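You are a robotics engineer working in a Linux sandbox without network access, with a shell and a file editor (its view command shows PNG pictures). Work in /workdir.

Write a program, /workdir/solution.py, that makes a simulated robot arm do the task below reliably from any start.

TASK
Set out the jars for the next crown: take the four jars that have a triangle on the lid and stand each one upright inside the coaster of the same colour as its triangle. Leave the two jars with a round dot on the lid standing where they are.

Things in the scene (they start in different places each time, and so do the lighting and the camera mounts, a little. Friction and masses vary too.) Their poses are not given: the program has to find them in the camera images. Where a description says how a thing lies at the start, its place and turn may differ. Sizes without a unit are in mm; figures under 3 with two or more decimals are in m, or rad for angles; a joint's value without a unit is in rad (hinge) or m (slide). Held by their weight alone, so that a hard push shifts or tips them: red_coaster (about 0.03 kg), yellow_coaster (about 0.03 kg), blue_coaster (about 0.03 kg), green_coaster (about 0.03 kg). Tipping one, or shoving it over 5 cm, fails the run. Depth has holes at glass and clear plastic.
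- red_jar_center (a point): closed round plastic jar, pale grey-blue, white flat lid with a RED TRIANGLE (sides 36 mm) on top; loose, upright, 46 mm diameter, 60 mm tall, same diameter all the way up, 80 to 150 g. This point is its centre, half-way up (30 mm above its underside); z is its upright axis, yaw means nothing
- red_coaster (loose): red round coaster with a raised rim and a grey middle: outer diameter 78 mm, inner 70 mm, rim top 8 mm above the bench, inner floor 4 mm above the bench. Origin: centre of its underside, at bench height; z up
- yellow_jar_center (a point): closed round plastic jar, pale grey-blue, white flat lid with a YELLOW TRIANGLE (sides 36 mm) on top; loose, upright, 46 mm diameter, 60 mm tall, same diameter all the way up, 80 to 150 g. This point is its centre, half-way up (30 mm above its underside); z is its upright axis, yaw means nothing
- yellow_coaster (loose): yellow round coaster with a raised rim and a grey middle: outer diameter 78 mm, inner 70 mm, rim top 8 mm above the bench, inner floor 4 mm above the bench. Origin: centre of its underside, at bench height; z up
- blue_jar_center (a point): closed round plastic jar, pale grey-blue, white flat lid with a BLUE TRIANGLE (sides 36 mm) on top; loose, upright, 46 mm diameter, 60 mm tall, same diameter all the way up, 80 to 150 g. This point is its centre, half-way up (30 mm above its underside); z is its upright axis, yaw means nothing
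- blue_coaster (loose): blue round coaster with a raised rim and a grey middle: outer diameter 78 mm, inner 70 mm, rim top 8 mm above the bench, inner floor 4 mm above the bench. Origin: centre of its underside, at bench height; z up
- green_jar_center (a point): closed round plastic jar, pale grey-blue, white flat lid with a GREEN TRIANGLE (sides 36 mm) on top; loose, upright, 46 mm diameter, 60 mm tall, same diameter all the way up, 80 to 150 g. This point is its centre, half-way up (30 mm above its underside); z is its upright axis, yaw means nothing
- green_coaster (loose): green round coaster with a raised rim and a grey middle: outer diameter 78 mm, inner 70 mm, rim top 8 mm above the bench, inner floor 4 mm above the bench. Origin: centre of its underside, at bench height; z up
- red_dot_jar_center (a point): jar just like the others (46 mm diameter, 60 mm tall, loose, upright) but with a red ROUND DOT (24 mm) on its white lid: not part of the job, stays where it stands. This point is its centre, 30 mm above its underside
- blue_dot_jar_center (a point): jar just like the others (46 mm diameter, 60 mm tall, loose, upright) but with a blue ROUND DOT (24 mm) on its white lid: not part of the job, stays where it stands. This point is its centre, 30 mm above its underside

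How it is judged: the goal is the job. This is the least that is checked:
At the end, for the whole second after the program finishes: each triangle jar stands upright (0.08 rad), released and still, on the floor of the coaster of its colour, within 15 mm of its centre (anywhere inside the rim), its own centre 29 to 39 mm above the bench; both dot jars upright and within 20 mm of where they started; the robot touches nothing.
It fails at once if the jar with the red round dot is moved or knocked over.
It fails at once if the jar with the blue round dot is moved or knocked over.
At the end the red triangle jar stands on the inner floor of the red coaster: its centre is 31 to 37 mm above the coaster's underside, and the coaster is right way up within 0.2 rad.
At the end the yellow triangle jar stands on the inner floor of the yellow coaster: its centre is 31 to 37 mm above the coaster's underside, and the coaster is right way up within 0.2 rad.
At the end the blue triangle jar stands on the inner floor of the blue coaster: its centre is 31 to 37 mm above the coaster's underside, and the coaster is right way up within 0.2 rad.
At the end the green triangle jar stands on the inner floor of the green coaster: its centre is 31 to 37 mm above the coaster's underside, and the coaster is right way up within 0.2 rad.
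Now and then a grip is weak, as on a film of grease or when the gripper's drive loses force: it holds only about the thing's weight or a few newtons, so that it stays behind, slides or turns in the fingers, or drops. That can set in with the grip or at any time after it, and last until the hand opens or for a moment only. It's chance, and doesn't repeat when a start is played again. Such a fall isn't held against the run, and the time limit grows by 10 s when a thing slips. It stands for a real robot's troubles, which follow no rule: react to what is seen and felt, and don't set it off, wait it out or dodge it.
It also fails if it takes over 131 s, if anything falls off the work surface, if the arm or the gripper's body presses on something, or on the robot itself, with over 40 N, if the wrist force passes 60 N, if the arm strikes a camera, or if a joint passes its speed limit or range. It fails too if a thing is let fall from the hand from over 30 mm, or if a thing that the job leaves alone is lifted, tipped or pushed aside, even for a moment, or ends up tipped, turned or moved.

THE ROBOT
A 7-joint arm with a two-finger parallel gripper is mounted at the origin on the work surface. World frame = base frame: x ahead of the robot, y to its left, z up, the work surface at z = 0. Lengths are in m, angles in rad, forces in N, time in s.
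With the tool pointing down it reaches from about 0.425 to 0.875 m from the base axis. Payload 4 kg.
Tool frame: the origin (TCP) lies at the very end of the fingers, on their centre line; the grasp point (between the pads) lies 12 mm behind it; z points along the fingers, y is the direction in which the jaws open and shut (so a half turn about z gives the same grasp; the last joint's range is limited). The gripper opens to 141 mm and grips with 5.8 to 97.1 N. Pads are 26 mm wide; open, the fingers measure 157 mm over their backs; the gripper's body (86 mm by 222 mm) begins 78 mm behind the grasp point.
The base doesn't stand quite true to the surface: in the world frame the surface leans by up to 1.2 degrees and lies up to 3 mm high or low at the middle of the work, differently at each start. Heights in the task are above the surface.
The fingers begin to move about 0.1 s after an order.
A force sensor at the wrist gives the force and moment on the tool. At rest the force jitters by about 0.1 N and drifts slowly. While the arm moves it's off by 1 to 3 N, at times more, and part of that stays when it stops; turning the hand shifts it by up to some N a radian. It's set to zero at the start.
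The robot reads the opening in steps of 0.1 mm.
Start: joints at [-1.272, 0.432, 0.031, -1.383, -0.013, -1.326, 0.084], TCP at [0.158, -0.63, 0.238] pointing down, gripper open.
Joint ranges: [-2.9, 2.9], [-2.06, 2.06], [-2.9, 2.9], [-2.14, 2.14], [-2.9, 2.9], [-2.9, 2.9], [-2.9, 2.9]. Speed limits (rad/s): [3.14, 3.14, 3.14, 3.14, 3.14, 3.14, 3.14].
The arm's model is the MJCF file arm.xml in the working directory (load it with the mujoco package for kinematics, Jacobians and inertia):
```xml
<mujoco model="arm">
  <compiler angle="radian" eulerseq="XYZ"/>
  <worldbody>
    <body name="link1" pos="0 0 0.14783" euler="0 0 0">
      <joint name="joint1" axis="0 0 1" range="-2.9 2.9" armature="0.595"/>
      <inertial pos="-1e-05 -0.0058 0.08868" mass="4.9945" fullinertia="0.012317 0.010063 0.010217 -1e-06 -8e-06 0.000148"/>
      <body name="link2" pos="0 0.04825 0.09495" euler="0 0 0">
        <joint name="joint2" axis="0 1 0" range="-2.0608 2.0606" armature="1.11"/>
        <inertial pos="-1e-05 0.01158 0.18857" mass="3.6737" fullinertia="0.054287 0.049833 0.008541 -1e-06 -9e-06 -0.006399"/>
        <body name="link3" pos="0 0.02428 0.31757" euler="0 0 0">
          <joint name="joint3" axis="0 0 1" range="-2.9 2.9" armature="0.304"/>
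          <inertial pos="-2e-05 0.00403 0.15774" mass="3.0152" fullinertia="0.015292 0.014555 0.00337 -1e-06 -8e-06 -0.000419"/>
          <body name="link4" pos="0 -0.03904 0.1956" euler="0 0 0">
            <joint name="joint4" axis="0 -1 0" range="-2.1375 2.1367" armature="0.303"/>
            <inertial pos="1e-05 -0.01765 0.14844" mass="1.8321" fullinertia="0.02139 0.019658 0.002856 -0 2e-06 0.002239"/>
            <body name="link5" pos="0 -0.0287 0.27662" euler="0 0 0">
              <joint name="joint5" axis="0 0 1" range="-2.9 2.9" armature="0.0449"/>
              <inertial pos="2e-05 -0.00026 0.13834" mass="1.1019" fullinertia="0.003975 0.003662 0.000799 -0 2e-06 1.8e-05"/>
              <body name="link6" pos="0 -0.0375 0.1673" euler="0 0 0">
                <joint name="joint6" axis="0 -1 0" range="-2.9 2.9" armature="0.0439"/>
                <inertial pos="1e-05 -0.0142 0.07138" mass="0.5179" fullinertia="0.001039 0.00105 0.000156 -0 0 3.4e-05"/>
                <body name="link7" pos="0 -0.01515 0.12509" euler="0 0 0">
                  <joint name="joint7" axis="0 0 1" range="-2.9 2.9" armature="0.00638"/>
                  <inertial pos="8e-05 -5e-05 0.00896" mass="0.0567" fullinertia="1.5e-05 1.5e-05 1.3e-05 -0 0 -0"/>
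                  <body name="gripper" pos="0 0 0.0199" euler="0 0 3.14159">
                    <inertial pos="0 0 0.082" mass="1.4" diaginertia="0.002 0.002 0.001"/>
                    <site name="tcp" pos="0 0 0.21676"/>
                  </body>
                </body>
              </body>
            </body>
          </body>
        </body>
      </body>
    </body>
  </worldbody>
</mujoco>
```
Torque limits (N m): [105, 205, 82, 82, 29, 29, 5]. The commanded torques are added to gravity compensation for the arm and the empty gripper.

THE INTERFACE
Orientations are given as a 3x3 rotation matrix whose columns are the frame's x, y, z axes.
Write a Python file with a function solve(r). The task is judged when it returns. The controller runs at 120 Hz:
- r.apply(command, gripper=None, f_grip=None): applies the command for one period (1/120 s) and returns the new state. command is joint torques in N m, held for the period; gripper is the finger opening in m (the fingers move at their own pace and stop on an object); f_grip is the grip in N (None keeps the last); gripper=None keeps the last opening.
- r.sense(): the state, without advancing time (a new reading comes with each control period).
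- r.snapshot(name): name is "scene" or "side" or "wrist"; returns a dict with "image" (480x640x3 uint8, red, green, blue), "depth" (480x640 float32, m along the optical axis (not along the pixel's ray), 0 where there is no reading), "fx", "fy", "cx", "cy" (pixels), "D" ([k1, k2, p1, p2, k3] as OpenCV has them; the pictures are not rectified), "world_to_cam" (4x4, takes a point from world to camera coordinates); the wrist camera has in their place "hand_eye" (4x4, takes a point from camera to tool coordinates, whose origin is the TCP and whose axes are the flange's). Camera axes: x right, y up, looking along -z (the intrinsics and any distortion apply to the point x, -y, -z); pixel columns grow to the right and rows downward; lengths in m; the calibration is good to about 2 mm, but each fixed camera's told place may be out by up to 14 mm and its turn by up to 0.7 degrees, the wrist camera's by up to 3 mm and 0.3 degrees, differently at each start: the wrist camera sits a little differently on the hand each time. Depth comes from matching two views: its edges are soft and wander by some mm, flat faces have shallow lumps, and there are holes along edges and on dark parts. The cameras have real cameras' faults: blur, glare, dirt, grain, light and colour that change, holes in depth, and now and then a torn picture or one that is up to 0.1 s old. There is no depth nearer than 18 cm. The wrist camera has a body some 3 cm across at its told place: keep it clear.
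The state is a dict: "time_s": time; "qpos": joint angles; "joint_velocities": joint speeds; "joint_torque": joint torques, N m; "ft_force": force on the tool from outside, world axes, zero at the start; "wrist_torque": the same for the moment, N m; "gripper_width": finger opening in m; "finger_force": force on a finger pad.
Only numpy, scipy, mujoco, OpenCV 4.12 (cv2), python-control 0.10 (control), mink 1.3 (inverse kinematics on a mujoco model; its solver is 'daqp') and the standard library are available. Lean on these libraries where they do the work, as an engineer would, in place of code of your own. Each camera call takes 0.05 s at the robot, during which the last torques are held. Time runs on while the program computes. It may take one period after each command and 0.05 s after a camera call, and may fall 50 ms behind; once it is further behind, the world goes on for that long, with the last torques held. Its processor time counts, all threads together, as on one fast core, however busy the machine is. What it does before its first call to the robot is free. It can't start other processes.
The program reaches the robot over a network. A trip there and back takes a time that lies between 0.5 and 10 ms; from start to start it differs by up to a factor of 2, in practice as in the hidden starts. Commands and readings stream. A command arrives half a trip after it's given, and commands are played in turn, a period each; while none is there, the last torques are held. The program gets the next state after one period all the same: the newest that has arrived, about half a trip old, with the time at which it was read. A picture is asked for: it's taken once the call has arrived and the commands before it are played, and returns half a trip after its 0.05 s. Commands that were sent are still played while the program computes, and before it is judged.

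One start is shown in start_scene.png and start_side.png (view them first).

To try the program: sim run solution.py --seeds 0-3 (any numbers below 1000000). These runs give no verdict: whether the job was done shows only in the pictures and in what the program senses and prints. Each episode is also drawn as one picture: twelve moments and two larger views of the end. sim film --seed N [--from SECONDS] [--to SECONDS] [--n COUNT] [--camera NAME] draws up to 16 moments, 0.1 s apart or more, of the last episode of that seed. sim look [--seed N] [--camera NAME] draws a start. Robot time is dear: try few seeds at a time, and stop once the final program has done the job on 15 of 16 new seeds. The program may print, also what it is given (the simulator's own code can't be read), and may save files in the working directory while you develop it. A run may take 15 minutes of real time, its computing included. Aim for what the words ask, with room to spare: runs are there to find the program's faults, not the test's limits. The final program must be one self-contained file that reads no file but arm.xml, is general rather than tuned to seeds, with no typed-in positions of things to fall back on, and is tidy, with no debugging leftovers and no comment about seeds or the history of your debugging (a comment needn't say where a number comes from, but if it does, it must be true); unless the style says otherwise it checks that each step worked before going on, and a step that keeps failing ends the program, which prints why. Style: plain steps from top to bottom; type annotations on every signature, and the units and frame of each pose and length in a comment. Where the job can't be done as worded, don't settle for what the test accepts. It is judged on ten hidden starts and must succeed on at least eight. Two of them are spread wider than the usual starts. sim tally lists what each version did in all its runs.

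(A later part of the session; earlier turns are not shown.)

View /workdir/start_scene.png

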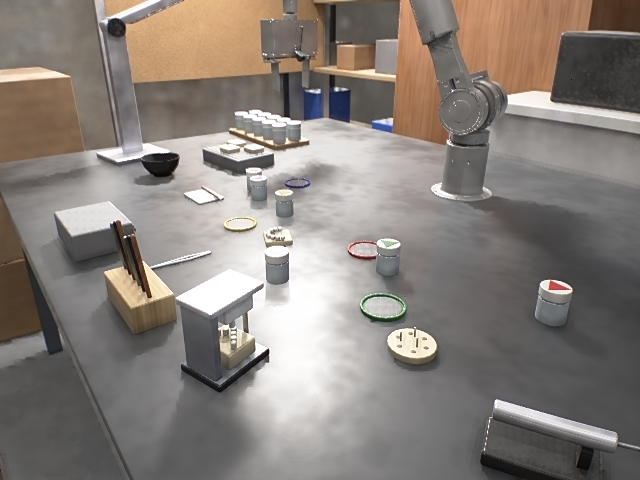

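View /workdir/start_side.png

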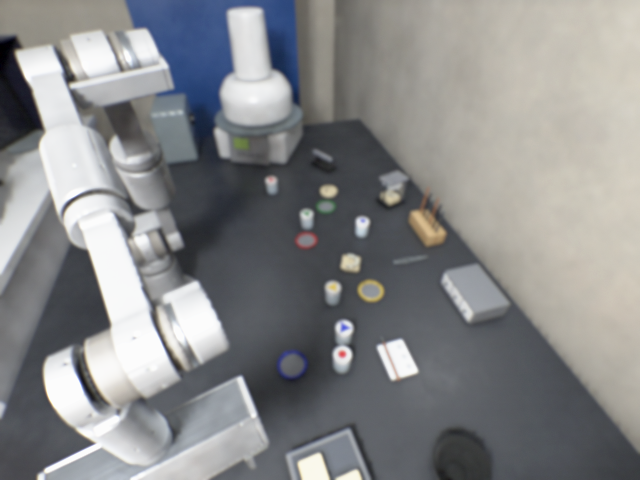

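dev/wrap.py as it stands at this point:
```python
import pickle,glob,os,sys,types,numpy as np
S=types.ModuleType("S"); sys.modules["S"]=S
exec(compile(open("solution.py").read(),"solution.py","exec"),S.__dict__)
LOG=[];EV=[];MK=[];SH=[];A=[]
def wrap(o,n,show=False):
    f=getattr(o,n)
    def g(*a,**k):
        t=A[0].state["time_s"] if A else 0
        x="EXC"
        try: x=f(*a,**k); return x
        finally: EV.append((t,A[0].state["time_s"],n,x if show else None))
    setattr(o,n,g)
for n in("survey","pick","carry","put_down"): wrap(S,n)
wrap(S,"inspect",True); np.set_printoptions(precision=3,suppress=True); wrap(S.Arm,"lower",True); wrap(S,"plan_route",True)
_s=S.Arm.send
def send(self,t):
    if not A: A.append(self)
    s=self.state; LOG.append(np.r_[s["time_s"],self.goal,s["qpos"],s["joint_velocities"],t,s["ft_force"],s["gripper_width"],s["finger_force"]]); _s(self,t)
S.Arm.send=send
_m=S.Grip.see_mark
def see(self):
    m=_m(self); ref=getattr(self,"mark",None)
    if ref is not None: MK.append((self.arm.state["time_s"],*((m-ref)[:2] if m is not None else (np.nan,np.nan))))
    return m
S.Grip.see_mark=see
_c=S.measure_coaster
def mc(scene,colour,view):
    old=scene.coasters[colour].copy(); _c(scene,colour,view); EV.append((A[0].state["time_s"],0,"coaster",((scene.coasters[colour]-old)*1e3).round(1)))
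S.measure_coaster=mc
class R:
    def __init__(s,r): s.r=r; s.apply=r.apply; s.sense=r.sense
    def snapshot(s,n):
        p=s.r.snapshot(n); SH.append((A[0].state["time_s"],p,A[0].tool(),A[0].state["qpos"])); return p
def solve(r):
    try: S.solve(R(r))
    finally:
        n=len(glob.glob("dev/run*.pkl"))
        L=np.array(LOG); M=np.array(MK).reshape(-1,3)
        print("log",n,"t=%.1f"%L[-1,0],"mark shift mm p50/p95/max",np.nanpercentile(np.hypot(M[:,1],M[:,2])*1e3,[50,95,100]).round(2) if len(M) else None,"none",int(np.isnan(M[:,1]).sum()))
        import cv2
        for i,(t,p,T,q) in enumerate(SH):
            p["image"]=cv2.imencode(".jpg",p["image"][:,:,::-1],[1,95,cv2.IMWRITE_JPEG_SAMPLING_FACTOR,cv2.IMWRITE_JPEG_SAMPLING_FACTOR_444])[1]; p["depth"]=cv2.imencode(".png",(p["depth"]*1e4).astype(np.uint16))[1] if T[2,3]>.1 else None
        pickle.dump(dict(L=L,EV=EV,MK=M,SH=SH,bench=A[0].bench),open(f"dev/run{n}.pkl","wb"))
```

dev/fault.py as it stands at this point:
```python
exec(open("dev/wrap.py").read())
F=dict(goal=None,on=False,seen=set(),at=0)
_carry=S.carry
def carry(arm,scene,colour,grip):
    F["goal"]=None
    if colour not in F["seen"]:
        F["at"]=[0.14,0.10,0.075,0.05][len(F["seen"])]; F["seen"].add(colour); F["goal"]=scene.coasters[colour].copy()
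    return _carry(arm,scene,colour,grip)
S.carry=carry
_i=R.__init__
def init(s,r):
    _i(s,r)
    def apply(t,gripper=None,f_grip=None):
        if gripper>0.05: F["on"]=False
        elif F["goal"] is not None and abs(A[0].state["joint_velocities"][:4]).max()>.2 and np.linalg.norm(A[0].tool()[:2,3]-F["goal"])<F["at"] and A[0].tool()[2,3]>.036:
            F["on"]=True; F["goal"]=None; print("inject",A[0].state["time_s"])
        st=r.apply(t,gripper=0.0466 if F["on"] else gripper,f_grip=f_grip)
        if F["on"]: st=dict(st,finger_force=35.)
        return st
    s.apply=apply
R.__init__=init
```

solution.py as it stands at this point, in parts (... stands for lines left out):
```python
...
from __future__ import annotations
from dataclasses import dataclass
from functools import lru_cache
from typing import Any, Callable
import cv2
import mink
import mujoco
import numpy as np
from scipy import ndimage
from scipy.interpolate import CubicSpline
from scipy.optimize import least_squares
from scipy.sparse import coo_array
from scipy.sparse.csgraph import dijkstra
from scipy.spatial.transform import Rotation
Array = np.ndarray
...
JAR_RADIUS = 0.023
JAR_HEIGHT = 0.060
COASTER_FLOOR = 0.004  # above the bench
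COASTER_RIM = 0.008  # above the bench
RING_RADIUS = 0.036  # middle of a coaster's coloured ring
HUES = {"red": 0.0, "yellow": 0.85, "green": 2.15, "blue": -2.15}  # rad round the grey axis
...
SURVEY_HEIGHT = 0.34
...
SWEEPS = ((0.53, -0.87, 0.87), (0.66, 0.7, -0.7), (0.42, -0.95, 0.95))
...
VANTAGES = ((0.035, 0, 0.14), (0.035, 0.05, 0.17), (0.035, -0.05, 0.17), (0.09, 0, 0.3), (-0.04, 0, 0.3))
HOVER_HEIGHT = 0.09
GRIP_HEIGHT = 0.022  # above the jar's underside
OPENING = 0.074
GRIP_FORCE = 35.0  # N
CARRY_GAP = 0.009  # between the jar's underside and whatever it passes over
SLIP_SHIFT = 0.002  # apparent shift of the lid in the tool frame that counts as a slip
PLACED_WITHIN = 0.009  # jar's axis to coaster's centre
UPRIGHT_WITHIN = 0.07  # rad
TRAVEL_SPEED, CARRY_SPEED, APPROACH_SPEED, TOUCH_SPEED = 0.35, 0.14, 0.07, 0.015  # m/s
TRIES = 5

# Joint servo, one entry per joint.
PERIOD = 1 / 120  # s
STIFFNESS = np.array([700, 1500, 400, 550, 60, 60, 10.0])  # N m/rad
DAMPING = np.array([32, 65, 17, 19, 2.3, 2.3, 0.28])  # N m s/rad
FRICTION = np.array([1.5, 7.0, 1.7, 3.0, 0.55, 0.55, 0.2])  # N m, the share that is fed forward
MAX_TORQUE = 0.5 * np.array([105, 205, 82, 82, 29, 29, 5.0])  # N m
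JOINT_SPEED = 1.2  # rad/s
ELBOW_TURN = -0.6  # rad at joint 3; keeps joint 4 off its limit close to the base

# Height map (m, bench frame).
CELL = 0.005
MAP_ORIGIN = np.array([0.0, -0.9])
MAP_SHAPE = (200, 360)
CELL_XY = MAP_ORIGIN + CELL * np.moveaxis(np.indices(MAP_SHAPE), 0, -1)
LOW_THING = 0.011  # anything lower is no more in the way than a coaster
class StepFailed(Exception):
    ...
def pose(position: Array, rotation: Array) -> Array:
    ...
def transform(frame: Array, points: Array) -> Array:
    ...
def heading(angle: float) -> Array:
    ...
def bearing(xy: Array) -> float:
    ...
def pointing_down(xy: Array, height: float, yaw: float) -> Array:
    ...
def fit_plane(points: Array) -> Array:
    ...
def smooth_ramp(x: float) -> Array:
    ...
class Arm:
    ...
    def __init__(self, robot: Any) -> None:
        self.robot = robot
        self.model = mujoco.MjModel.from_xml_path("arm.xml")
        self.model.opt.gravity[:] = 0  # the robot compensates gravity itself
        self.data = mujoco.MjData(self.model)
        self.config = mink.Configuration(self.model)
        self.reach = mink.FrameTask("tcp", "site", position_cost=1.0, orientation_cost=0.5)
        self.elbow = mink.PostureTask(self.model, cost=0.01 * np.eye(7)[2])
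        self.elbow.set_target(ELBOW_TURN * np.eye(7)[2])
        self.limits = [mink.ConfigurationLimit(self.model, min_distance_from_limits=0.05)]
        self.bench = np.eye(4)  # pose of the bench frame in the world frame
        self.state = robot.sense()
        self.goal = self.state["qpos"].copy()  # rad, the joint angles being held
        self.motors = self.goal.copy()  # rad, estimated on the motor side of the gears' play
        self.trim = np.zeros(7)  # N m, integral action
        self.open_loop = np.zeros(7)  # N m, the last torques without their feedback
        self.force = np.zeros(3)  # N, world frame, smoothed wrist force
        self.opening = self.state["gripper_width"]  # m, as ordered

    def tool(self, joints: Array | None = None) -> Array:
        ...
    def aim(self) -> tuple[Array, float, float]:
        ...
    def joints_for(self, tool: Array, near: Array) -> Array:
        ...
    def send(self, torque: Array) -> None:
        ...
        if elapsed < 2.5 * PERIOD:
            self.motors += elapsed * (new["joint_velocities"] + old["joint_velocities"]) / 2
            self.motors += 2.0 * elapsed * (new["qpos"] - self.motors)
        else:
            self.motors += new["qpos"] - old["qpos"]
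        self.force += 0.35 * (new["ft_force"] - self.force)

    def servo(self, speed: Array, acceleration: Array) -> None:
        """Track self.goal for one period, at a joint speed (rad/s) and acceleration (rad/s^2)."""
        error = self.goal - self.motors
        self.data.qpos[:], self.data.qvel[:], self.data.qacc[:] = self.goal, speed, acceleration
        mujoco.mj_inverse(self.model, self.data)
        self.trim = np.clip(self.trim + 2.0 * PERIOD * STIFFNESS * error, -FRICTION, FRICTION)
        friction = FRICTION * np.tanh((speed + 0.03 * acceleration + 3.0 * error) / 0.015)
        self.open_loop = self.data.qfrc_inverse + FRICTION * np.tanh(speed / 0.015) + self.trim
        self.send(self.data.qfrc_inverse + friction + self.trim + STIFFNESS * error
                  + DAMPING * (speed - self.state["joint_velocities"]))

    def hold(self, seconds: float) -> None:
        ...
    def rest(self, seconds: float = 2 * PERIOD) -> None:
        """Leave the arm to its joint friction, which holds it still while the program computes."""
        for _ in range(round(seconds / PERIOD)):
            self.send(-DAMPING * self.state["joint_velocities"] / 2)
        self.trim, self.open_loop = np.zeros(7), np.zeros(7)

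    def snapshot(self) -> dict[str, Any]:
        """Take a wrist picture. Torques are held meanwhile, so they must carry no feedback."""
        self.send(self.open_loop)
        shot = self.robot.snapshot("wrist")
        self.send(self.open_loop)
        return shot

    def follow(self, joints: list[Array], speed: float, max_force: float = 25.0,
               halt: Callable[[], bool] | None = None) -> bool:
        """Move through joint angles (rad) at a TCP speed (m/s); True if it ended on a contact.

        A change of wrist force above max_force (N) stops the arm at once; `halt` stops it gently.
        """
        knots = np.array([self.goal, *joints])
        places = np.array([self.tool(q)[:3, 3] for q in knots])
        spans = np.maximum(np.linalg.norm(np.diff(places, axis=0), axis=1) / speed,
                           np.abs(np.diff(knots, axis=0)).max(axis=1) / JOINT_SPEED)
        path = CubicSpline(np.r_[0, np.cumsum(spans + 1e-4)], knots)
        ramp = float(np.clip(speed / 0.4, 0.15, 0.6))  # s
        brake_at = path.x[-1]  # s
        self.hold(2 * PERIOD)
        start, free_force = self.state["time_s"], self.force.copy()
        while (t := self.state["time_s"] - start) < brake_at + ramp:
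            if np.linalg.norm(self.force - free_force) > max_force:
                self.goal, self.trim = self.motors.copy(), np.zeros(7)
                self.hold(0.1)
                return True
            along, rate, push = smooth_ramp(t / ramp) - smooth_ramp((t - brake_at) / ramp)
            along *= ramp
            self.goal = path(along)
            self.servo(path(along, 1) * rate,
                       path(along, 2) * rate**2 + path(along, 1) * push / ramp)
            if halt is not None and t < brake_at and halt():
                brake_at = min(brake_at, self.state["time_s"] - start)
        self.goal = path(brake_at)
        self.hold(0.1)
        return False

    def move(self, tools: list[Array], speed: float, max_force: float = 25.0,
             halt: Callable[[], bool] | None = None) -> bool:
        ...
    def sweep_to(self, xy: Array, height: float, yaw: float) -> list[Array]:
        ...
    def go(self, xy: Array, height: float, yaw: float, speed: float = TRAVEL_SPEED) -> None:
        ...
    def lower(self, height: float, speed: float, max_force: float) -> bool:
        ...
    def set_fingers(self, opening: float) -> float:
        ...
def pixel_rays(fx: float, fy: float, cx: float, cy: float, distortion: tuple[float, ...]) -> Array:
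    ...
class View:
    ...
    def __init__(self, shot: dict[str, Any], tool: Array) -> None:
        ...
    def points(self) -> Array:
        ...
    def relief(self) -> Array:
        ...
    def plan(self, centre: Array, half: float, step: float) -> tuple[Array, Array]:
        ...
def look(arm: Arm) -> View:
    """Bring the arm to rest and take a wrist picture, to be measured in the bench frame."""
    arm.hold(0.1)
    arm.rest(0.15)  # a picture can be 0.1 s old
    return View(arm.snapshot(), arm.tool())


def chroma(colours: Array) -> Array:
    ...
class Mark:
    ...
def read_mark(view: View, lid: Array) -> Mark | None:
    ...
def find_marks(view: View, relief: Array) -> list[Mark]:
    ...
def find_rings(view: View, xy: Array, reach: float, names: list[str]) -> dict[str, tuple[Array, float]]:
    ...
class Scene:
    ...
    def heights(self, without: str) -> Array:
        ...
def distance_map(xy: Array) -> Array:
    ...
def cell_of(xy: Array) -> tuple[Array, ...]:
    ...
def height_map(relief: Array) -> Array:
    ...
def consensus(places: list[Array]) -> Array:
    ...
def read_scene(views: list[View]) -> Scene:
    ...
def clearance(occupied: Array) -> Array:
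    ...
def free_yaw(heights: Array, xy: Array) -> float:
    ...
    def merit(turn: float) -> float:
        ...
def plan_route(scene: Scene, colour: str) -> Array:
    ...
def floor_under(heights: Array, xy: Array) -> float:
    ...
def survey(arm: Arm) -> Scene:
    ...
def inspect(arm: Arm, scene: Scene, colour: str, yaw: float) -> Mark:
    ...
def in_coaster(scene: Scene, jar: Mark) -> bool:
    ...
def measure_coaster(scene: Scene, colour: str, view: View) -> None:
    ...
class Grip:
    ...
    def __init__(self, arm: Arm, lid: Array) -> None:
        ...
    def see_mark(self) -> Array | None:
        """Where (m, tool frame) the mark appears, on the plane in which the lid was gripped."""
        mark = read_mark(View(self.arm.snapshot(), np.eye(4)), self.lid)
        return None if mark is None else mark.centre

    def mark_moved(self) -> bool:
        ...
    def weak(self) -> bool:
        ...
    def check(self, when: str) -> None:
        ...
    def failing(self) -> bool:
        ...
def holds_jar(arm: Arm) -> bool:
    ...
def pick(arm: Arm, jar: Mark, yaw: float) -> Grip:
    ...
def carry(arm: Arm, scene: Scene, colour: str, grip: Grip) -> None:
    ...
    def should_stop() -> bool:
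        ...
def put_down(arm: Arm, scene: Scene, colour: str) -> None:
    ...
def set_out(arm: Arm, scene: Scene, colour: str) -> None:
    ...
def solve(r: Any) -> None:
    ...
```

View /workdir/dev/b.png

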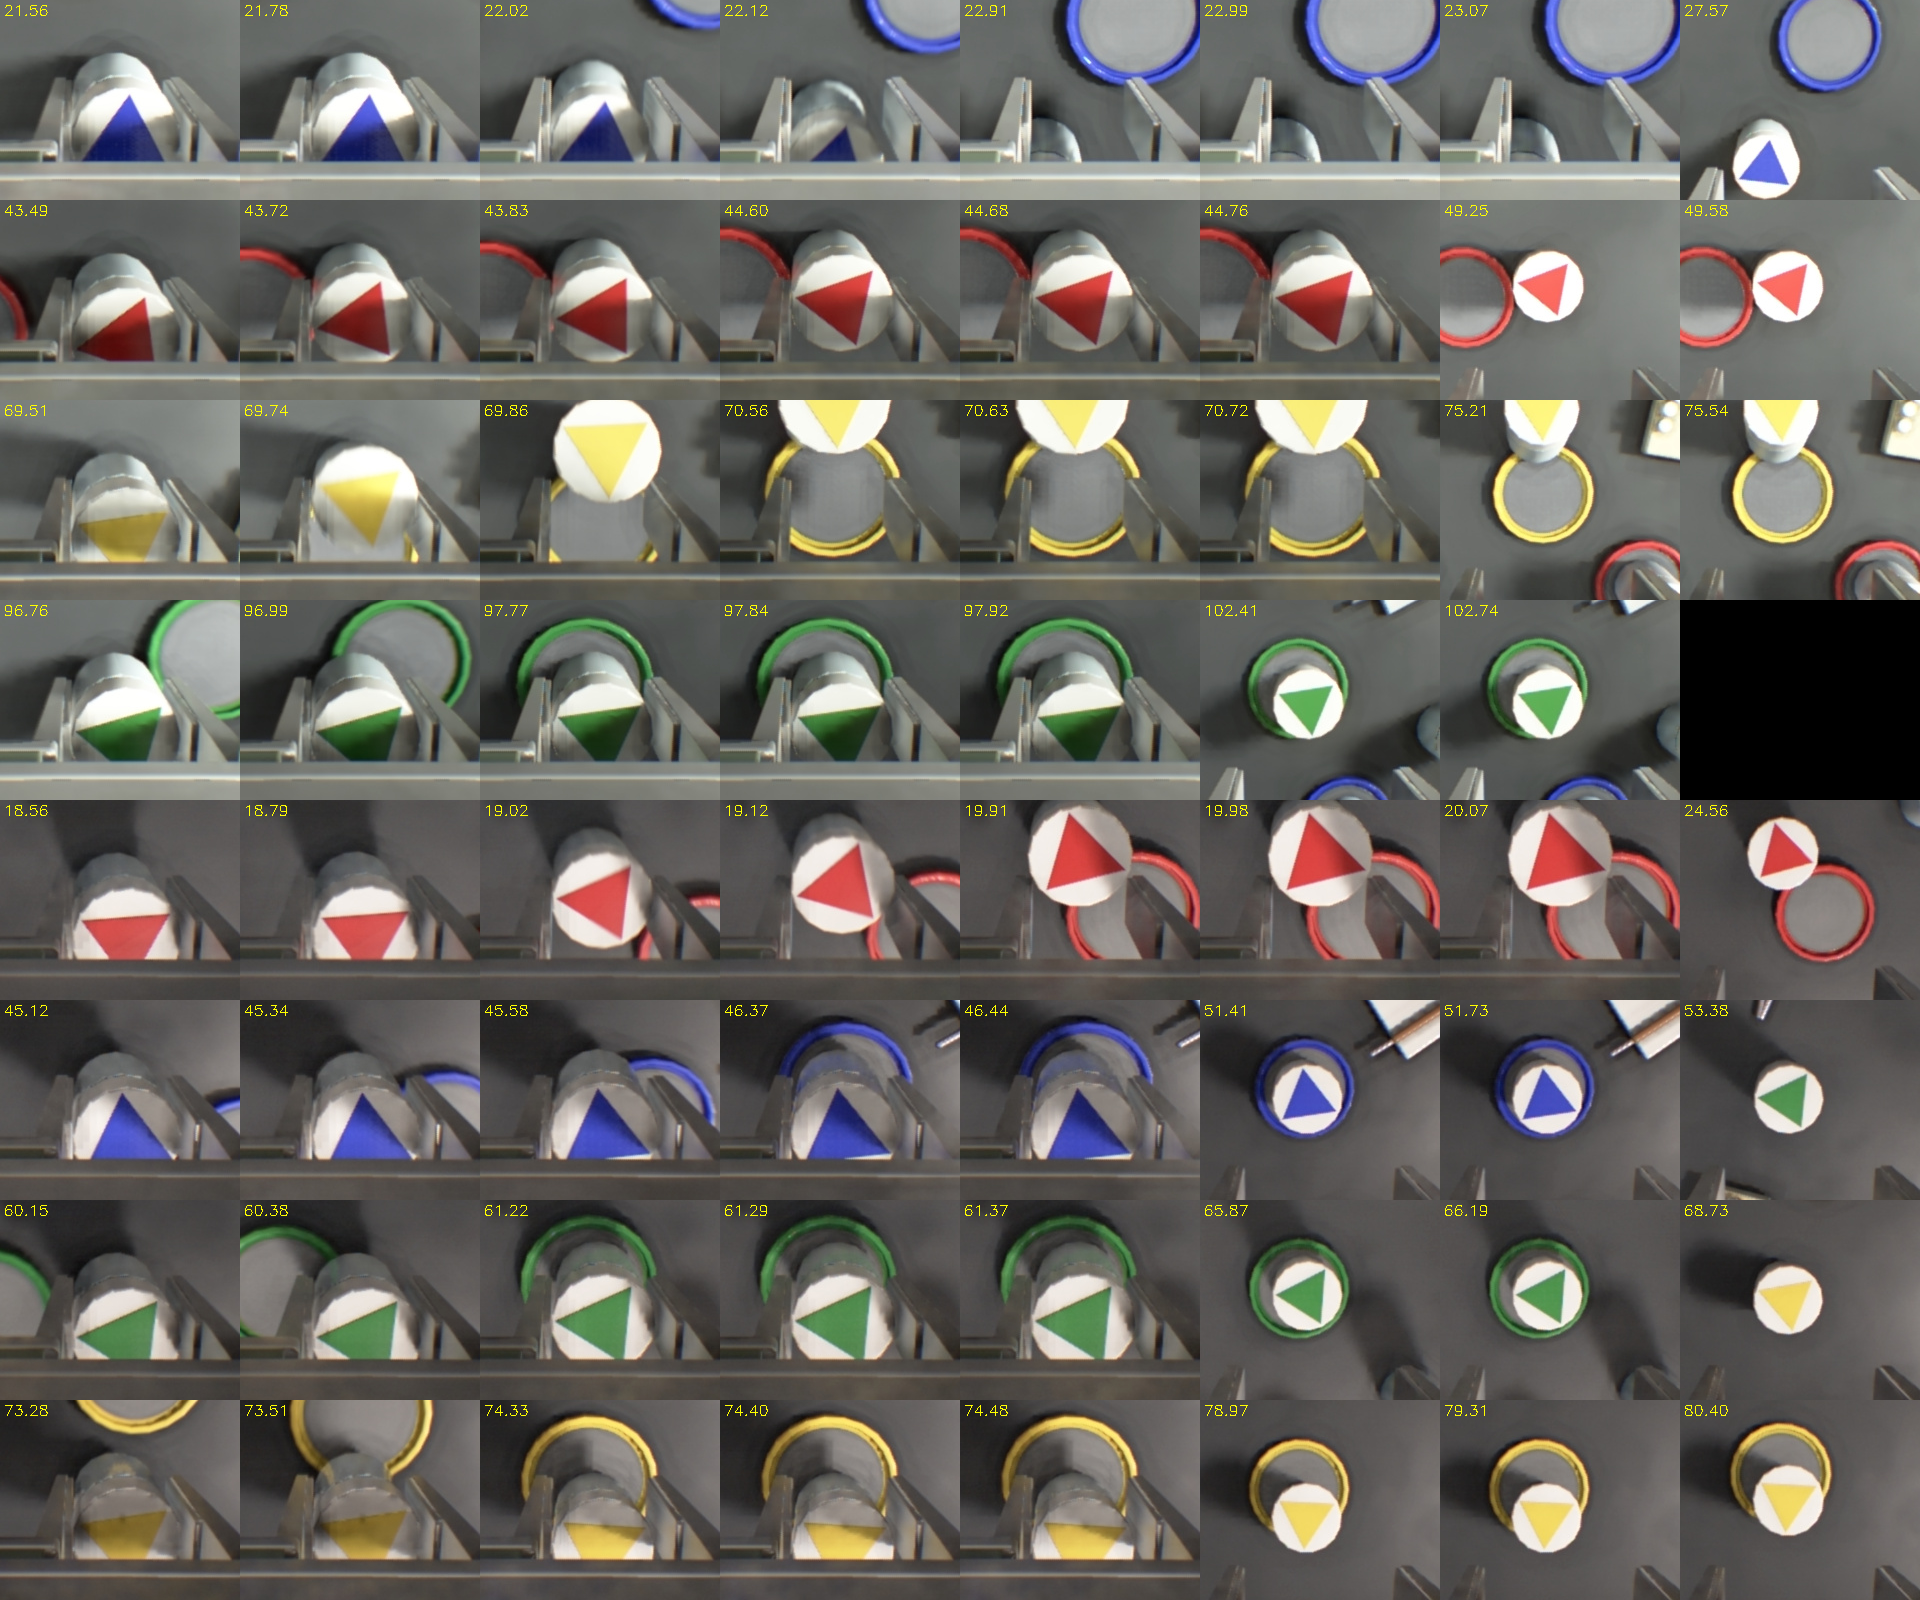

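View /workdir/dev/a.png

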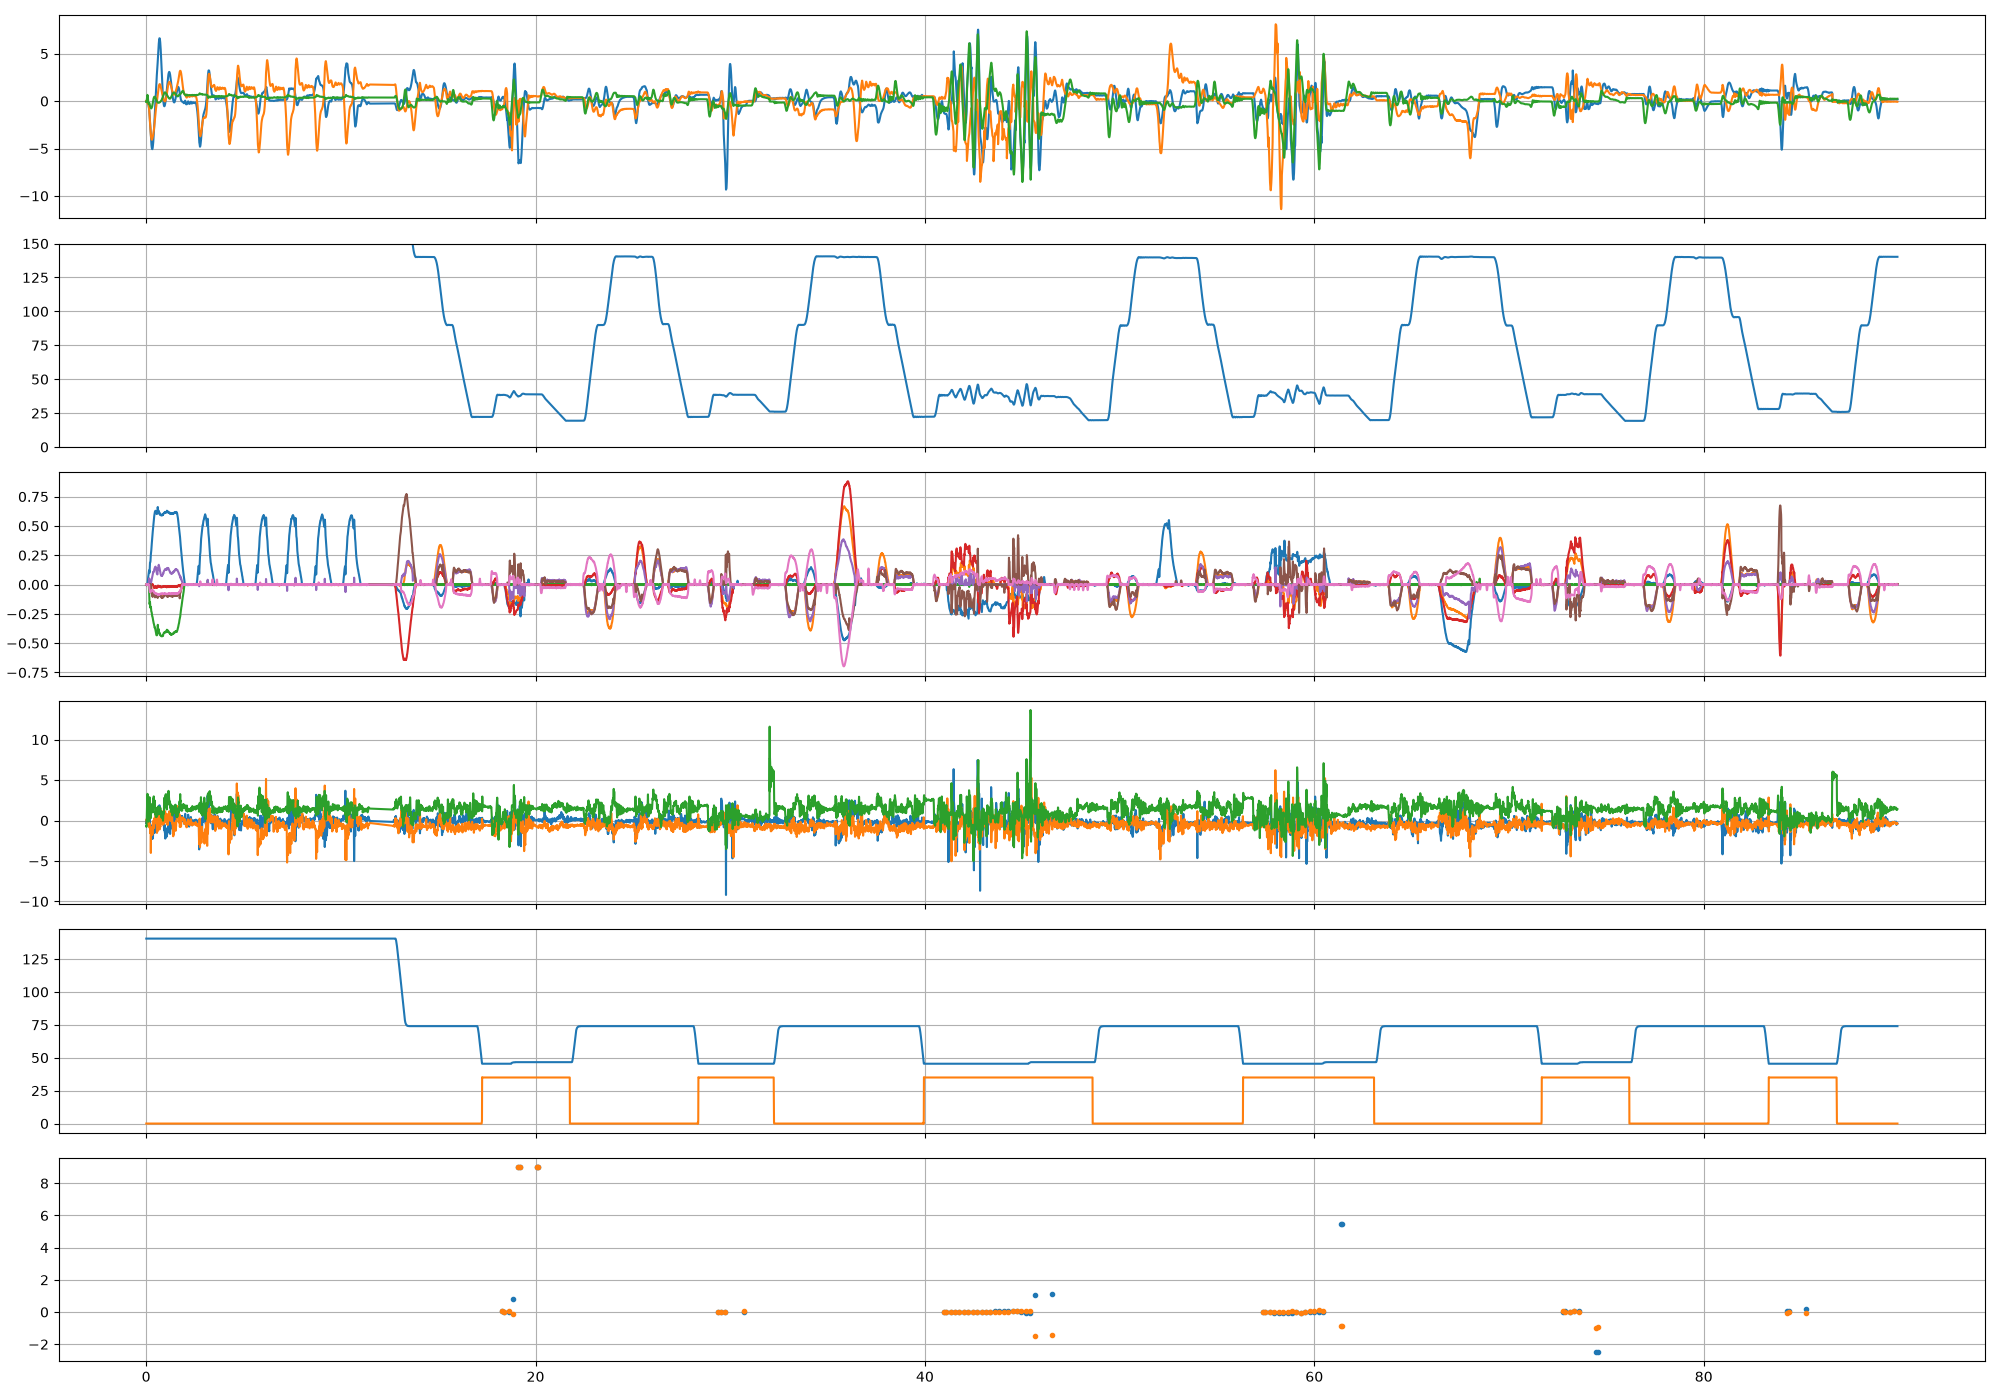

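```bash
cd /workdir && export PYTHONPATH=$PYTHONPATH:.:dev; python - <<'E'
import pickle,numpy as np
D=pickle.load(open("dev/run2.pkl","rb")); r=max((e[3] for e in D["EV"] if e[2]=="plan_route"),key=len); np.save("dev/route.npy",r); print(r.round(3).T)
E
cat > dev/trk.py <<'E'
exec(open("dev/wrap.py").read())
from scipy import ndimage
def solve(r):
    arm=S.Arm(r); rt=np.load("dev/route.npy")
    rt=np.vstack([rt[:1],ndimage.gaussian_filter1d(rt,.8,axis=0,mode="nearest")[1:-1],rt[-1:]])
    arm.follow([arm.joints_for(S.pointing_down(np.array([.35,-.4]),.25,-.8),arm.goal)],.2)
    arm.go(rt[0],.13,S.bearing(rt[0]))
    for mode in ("none","open","last","mean","mean+P"):
        nxt=[0]; i0=len(LOG)
        def halt():
            if mode=="none" or arm.state["time_s"]<nxt[0]: return False
            if mode=="open": arm.send(arm.open_loop)
            if mode=="mean": arm.send(np.mean([l[22:29] for l in LOG[-12:]],0))
            if mode=="mean+P": arm.send(LOG[-1][22:29]-S.DAMPING*0+S.DAMPING*(LOG[-1][15:22]-np.mean([l[15:22] for l in LOG[-6:]],0)))
            r.snapshot("wrist"); nxt[0]=arm.state["time_s"]+.22
            return False
        arm.move([S.pointing_down(x,.13,S.bearing(x)) for x in rt[1:]],.085,halt=halt)
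        L=np.array(LOG[i0:]); e=np.array([arm.tool(l[8:15])[:3,3]-arm.tool(l[1:8])[:3,3] for l in L])*1e3
        print(mode,"max",abs(e).max(0).round(1),"rms",e.std(0).round(2),"F",L[:,29:32].std(0).round(2)); rt=rt[::-1]
E
sim run dev/trk.py --seeds 5
```

```text
[[ 0.652  0.662  0.674  0.688  0.701  0.715  0.728  0.742  0.755  0.768
   0.778  0.784  0.785  0.785  0.785  0.787  0.789  0.79   0.789  0.787
   0.785  0.785  0.782  0.775  0.763  0.75   0.736  0.723  0.709  0.696
   0.682  0.669  0.655  0.641  0.625]
 [ 0.242  0.225  0.211  0.197  0.184  0.17   0.157  0.143  0.13   0.115
   0.099  0.081  0.062  0.043  0.024  0.005 -0.014 -0.033 -0.052 -0.071
  -0.09  -0.11  -0.128 -0.146 -0.161 -0.175 -0.188 -0.202 -0.216 -0.229
  -0.243 -0.256 -0.269 -0.282 -0.293]]
seed 5: ran (46.17 s)
  peaks (forces smoothed over 0.04 s; joint_speed as a share of its limit): {'wrist_N': 7.86, 'joint_speed': 0.24}
  printed:
    none max [3.  3.3 6.1] rms [0.66 0.82 1.08] F [0.49 0.49 0.53]
    open max [11.6  6.  13.2] rms [3.87 1.81 4.43] F [1.27 0.88 1.82]
    last max [3.3 9.2 7. ] rms [1.21 2.11 1.37] F [0.68 0.6  0.61]
    mean max [11.6 22.5 14.2] rms [3.62 7.21 4.12] F [1.53 2.06 1.95]
    mean+P max [ 4.8 11.3  7.6] rms [1.52 4.52 1.5 ] F [0.69 1.13 0.71]
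seed 5 drawn, picture: /workdir/pics/film_18_5.png
1 run
```

```bash
cd /workdir && export PYTHONPATH=$PYTHONPATH:.:dev; cat > dev/fr.py <<'E'
import pickle,numpy as np,mujoco,sys
from scipy.ndimage import gaussian_filter1d as g
np.set_printoptions(precision=3,suppress=True,linewidth=220)
m=mujoco.MjModel.from_xml_path("arm.xml");d=mujoco.MjData(m)
for n in range(4):
    L=pickle.load(open(f"dev/run{n}.pkl","rb"))["L"]
    t=np.arange(0,L[-1,0],1/120); idx=np.searchsorted(L[:,0],t+1e-3)-1
    q=np.array([np.interp(t,L[:,0],L[:,8+j]) for j in range(7)]).T; u=np.roll(L[idx,22:29],2,0)
    q=g(q,6,axis=0);v=np.gradient(q,axis=0)*120;a=np.gradient(v,axis=0)*120;u=g(u,6,axis=0)
    T=[];G=[]
    for i in range(len(q)):
        d.qpos[:]=q[i];d.qvel[:]=0;d.qacc[:]=0;mujoco.mj_inverse(m,d);G.append(d.qfrc_inverse.copy())
        d.qvel[:]=v[i];d.qacc[:]=a[i];mujoco.mj_inverse(m,d);T.append(d.qfrc_inverse-G[-1])
    G=np.array(G);res=u-np.array(T); print("run",n)
    for j in range(7):
        ok=abs(v[:,j])>.06; s=np.sign(v[:,j])
        A=np.c_[s,s*abs(G[:,j])*(1<=j<=4),v[:,j],np.ones(len(s))][ok]
        c=np.linalg.lstsq(A,res[ok,j],rcond=None)[0]; print(j+1,ok.sum(),c,"sd %.2f"%np.std(A@c-res[ok,j]),"G",np.percentile(abs(G[:,j]),[5,95]))
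E
python dev/fr.py
```

```text
run 0
1 2477 [1.769 0.    2.317 0.008] sd 0.22 G [0. 0.]
2 2427 [ 5.238  0.125  3.961 -0.148] sd 0.37 G [19.494 38.913]
3 214 [ 0.87   0.186  1.429 -0.87 ] sd 0.07 G [2.517 8.273]
4 1622 [1.292 0.15  1.405 0.198] sd 0.20 G [ 9.72  15.442]
5 2025 [ 0.518  0.117  0.58  -0.008] sd 0.03 G [0.65  1.017]
6 2225 [0.637 0.    0.516 0.   ] sd 0.02 G [0.003 0.082]
7 2410 [ 0.147 -0.     0.416 -0.001] sd 0.01 G [0. 0.]
run 1
1 2972 [ 1.826 -0.     2.154  0.011] sd 0.20 G [0. 0.]
2 3338 [ 5.402  0.122  3.335 -0.177] sd 0.38 G [23.114 44.073]
3 215 [ 0.869  0.189  1.328 -0.869] sd 0.07 G [3.385 9.   ]
4 2104 [1.369 0.136 1.75  0.172] sd 0.18 G [10.132 15.445]
5 2594 [ 0.503  0.13   0.616 -0.005] sd 0.03 G [0.713 1.017]
6 3041 [ 0.626  0.     0.568 -0.001] sd 0.02 G [0.002 0.042]
7 2852 [ 0.148  0.     0.411 -0.001] sd 0.01 G [0. 0.]
run 2
1 2978 [1.853 0.    2.146 0.007] sd 0.18 G [0. 0.]
2 3426 [ 5.303  0.122  3.758 -0.103] sd 0.54 G [20.015 44.056]
3 215 [ 0.855  0.192  1.369 -0.855] sd 0.07 G [2.726 9.159]
4 2564 [1.501 0.131 1.243 0.091] sd 0.29 G [ 9.833 15.447]
5 2737 [ 0.526  0.113  0.56  -0.005] sd 0.02 G [0.669 1.016]
6 3169 [ 0.62   0.     0.591 -0.003] sd 0.04 G [0.002 0.062]
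7 2636 [ 0.148  0.     0.417 -0.001] sd 0.01 G [0. 0.]
run 3
1 3713 [1.801 0.    2.223 0.013] sd 0.20 G [0. 0.]
2 4034 [ 5.642  0.112  3.413 -0.19 ] sd 0.54 G [22.885 45.249]
3 219 [ 0.844  0.2    1.251 -0.844] sd 0.04 G [3.612 8.988]
4 2951 [1.581 0.125 1.382 0.149] sd 0.26 G [ 9.892 15.43 ]
5 2929 [ 0.526  0.095  0.619 -0.004] sd 0.03 G [0.729 1.015]
6 3822 [ 0.617  0.     0.611 -0.004] sd 0.06 G [0.007 0.067]
7 3571 [ 0.145  0.     0.418 -0.001] sd 0.02 G [0. 0.]
```

```bash
cd /workdir && python - <<'E'
s=open("solution.py").read()
def rep(a,b):
    global s
    assert s.count(a)==1,(s.count(a),a)
    s=s.replace(a,b)
rep("[700, 1500, 400, 550, 60, 60, 10.0]","[500, 1400, 400, 550, 70, 70, 10.0]")
rep("[32, 65, 17, 19, 2.3, 2.3, 0.28]","[36, 70, 17, 19, 2.3, 2.3, 0.28]")
rep("FRICTION = np.array([1.5, 7.0, 1.7, 3.0, 0.55, 0.55, 0.2])  # N m, the share that is fed forward\n",
"""DRY_FRICTION = np.array([1.7, 5.0, 0.9, 1.3, 0.48, 0.58, 0.14])  # N m, without load
LOAD_FRICTION = 0.12  # N m more for each N m of load
VISCOUS_FRICTION = np.array([2.2, 3.5, 1.3, 1.4, 0.58, 0.56, 0.4])  # N m s/rad
""")
rep("        self.model.opt.gravity[:] = 0  # the robot compensates gravity itself\n","")
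rep("""        self.trim = np.zeros(7)  # N m, integral action
        self.open_loop = np.zeros(7)  # N m, the last torques without their feedback
""","")
a=s.index("        self.data.qpos[:], self.data.qvel[:], self.data.qacc[:] = self.goal"); b=s.index("    def hold(")
s=s[:a]+'''        weight = self.rigid_torque(np.zeros(7), np.zeros(7))  # the robot compensates this itself
        inertial = self.rigid_torque(speed, acceleration) - weight
        direction = np.tanh((speed + 0.03 * acceleration + 2.0 * error) / 0.012)
        friction = ((DRY_FRICTION + LOAD_FRICTION * np.abs(weight)) * direction
                    + VISCOUS_FRICTION * speed)
        self.send(inertial + friction + STIFFNESS * error
                  + DAMPING * (speed - self.state["joint_velocities"]))

'''+s[b:]
rep("    def servo(",'''    def rigid_torque(self, speed: Array, acceleration: Array) -> Array:
        """The model's torques (N m) at self.goal for a speed (rad/s) and acceleration (rad/s^2)."""
        self.data.qpos[:], self.data.qvel[:], self.data.qacc[:] = self.goal, speed, acceleration
        mujoco.mj_inverse(self.model, self.data)
        return self.data.qfrc_inverse.copy()

    def servo(''')
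a=s.index("        self.trim, self.open_loop = "); b=s.index("    def follow(")
s=s[:a]+"\n"+s[b:]
rep("self.goal, self.trim = self.motors.copy(), np.zeros(7)","self.goal = self.motors.copy()")
rep("View(arm.snapshot(), arm.tool())",'View(arm.robot.snapshot("wrist"), arm.tool())')
rep("self.arm.snapshot()",'self.arm.robot.snapshot("wrist")')
open("solution.py","w").write(s)
s=open("dev/trk.py").read()
s=s.replace('("none","open","last","mean","mean+P")','("none",.15,.22,.3)').replace("+.22","+mode")
open("dev/trk.py","w").write(s)
E
sim run dev/trk.py --seeds 5
```

```text
seed 5: ran (38.2 s)
  peaks (forces smoothed over 0.04 s; joint_speed as a share of its limit): {'wrist_N': 2.64, 'joint_speed': 0.23}
  printed:
    none max [2.1 2.  1.3] rms [0.64 0.75 0.54] F [0.49 0.48 0.51]
    0.15 max [2.4 2.9 1.8] rms [0.73 0.76 0.53] F [0.61 0.53 0.56]
    0.22 max [2.6 4.3 1.3] rms [0.56 1.04 0.59] F [0.63 0.53 0.55]
    0.3 max [2.5 2.7 1.9] rms [0.59 0.61 0.51] F [0.54 0.52 0.5 ]
seed 5 drawn, picture: /workdir/pics/film_19_5.png
1 run
```

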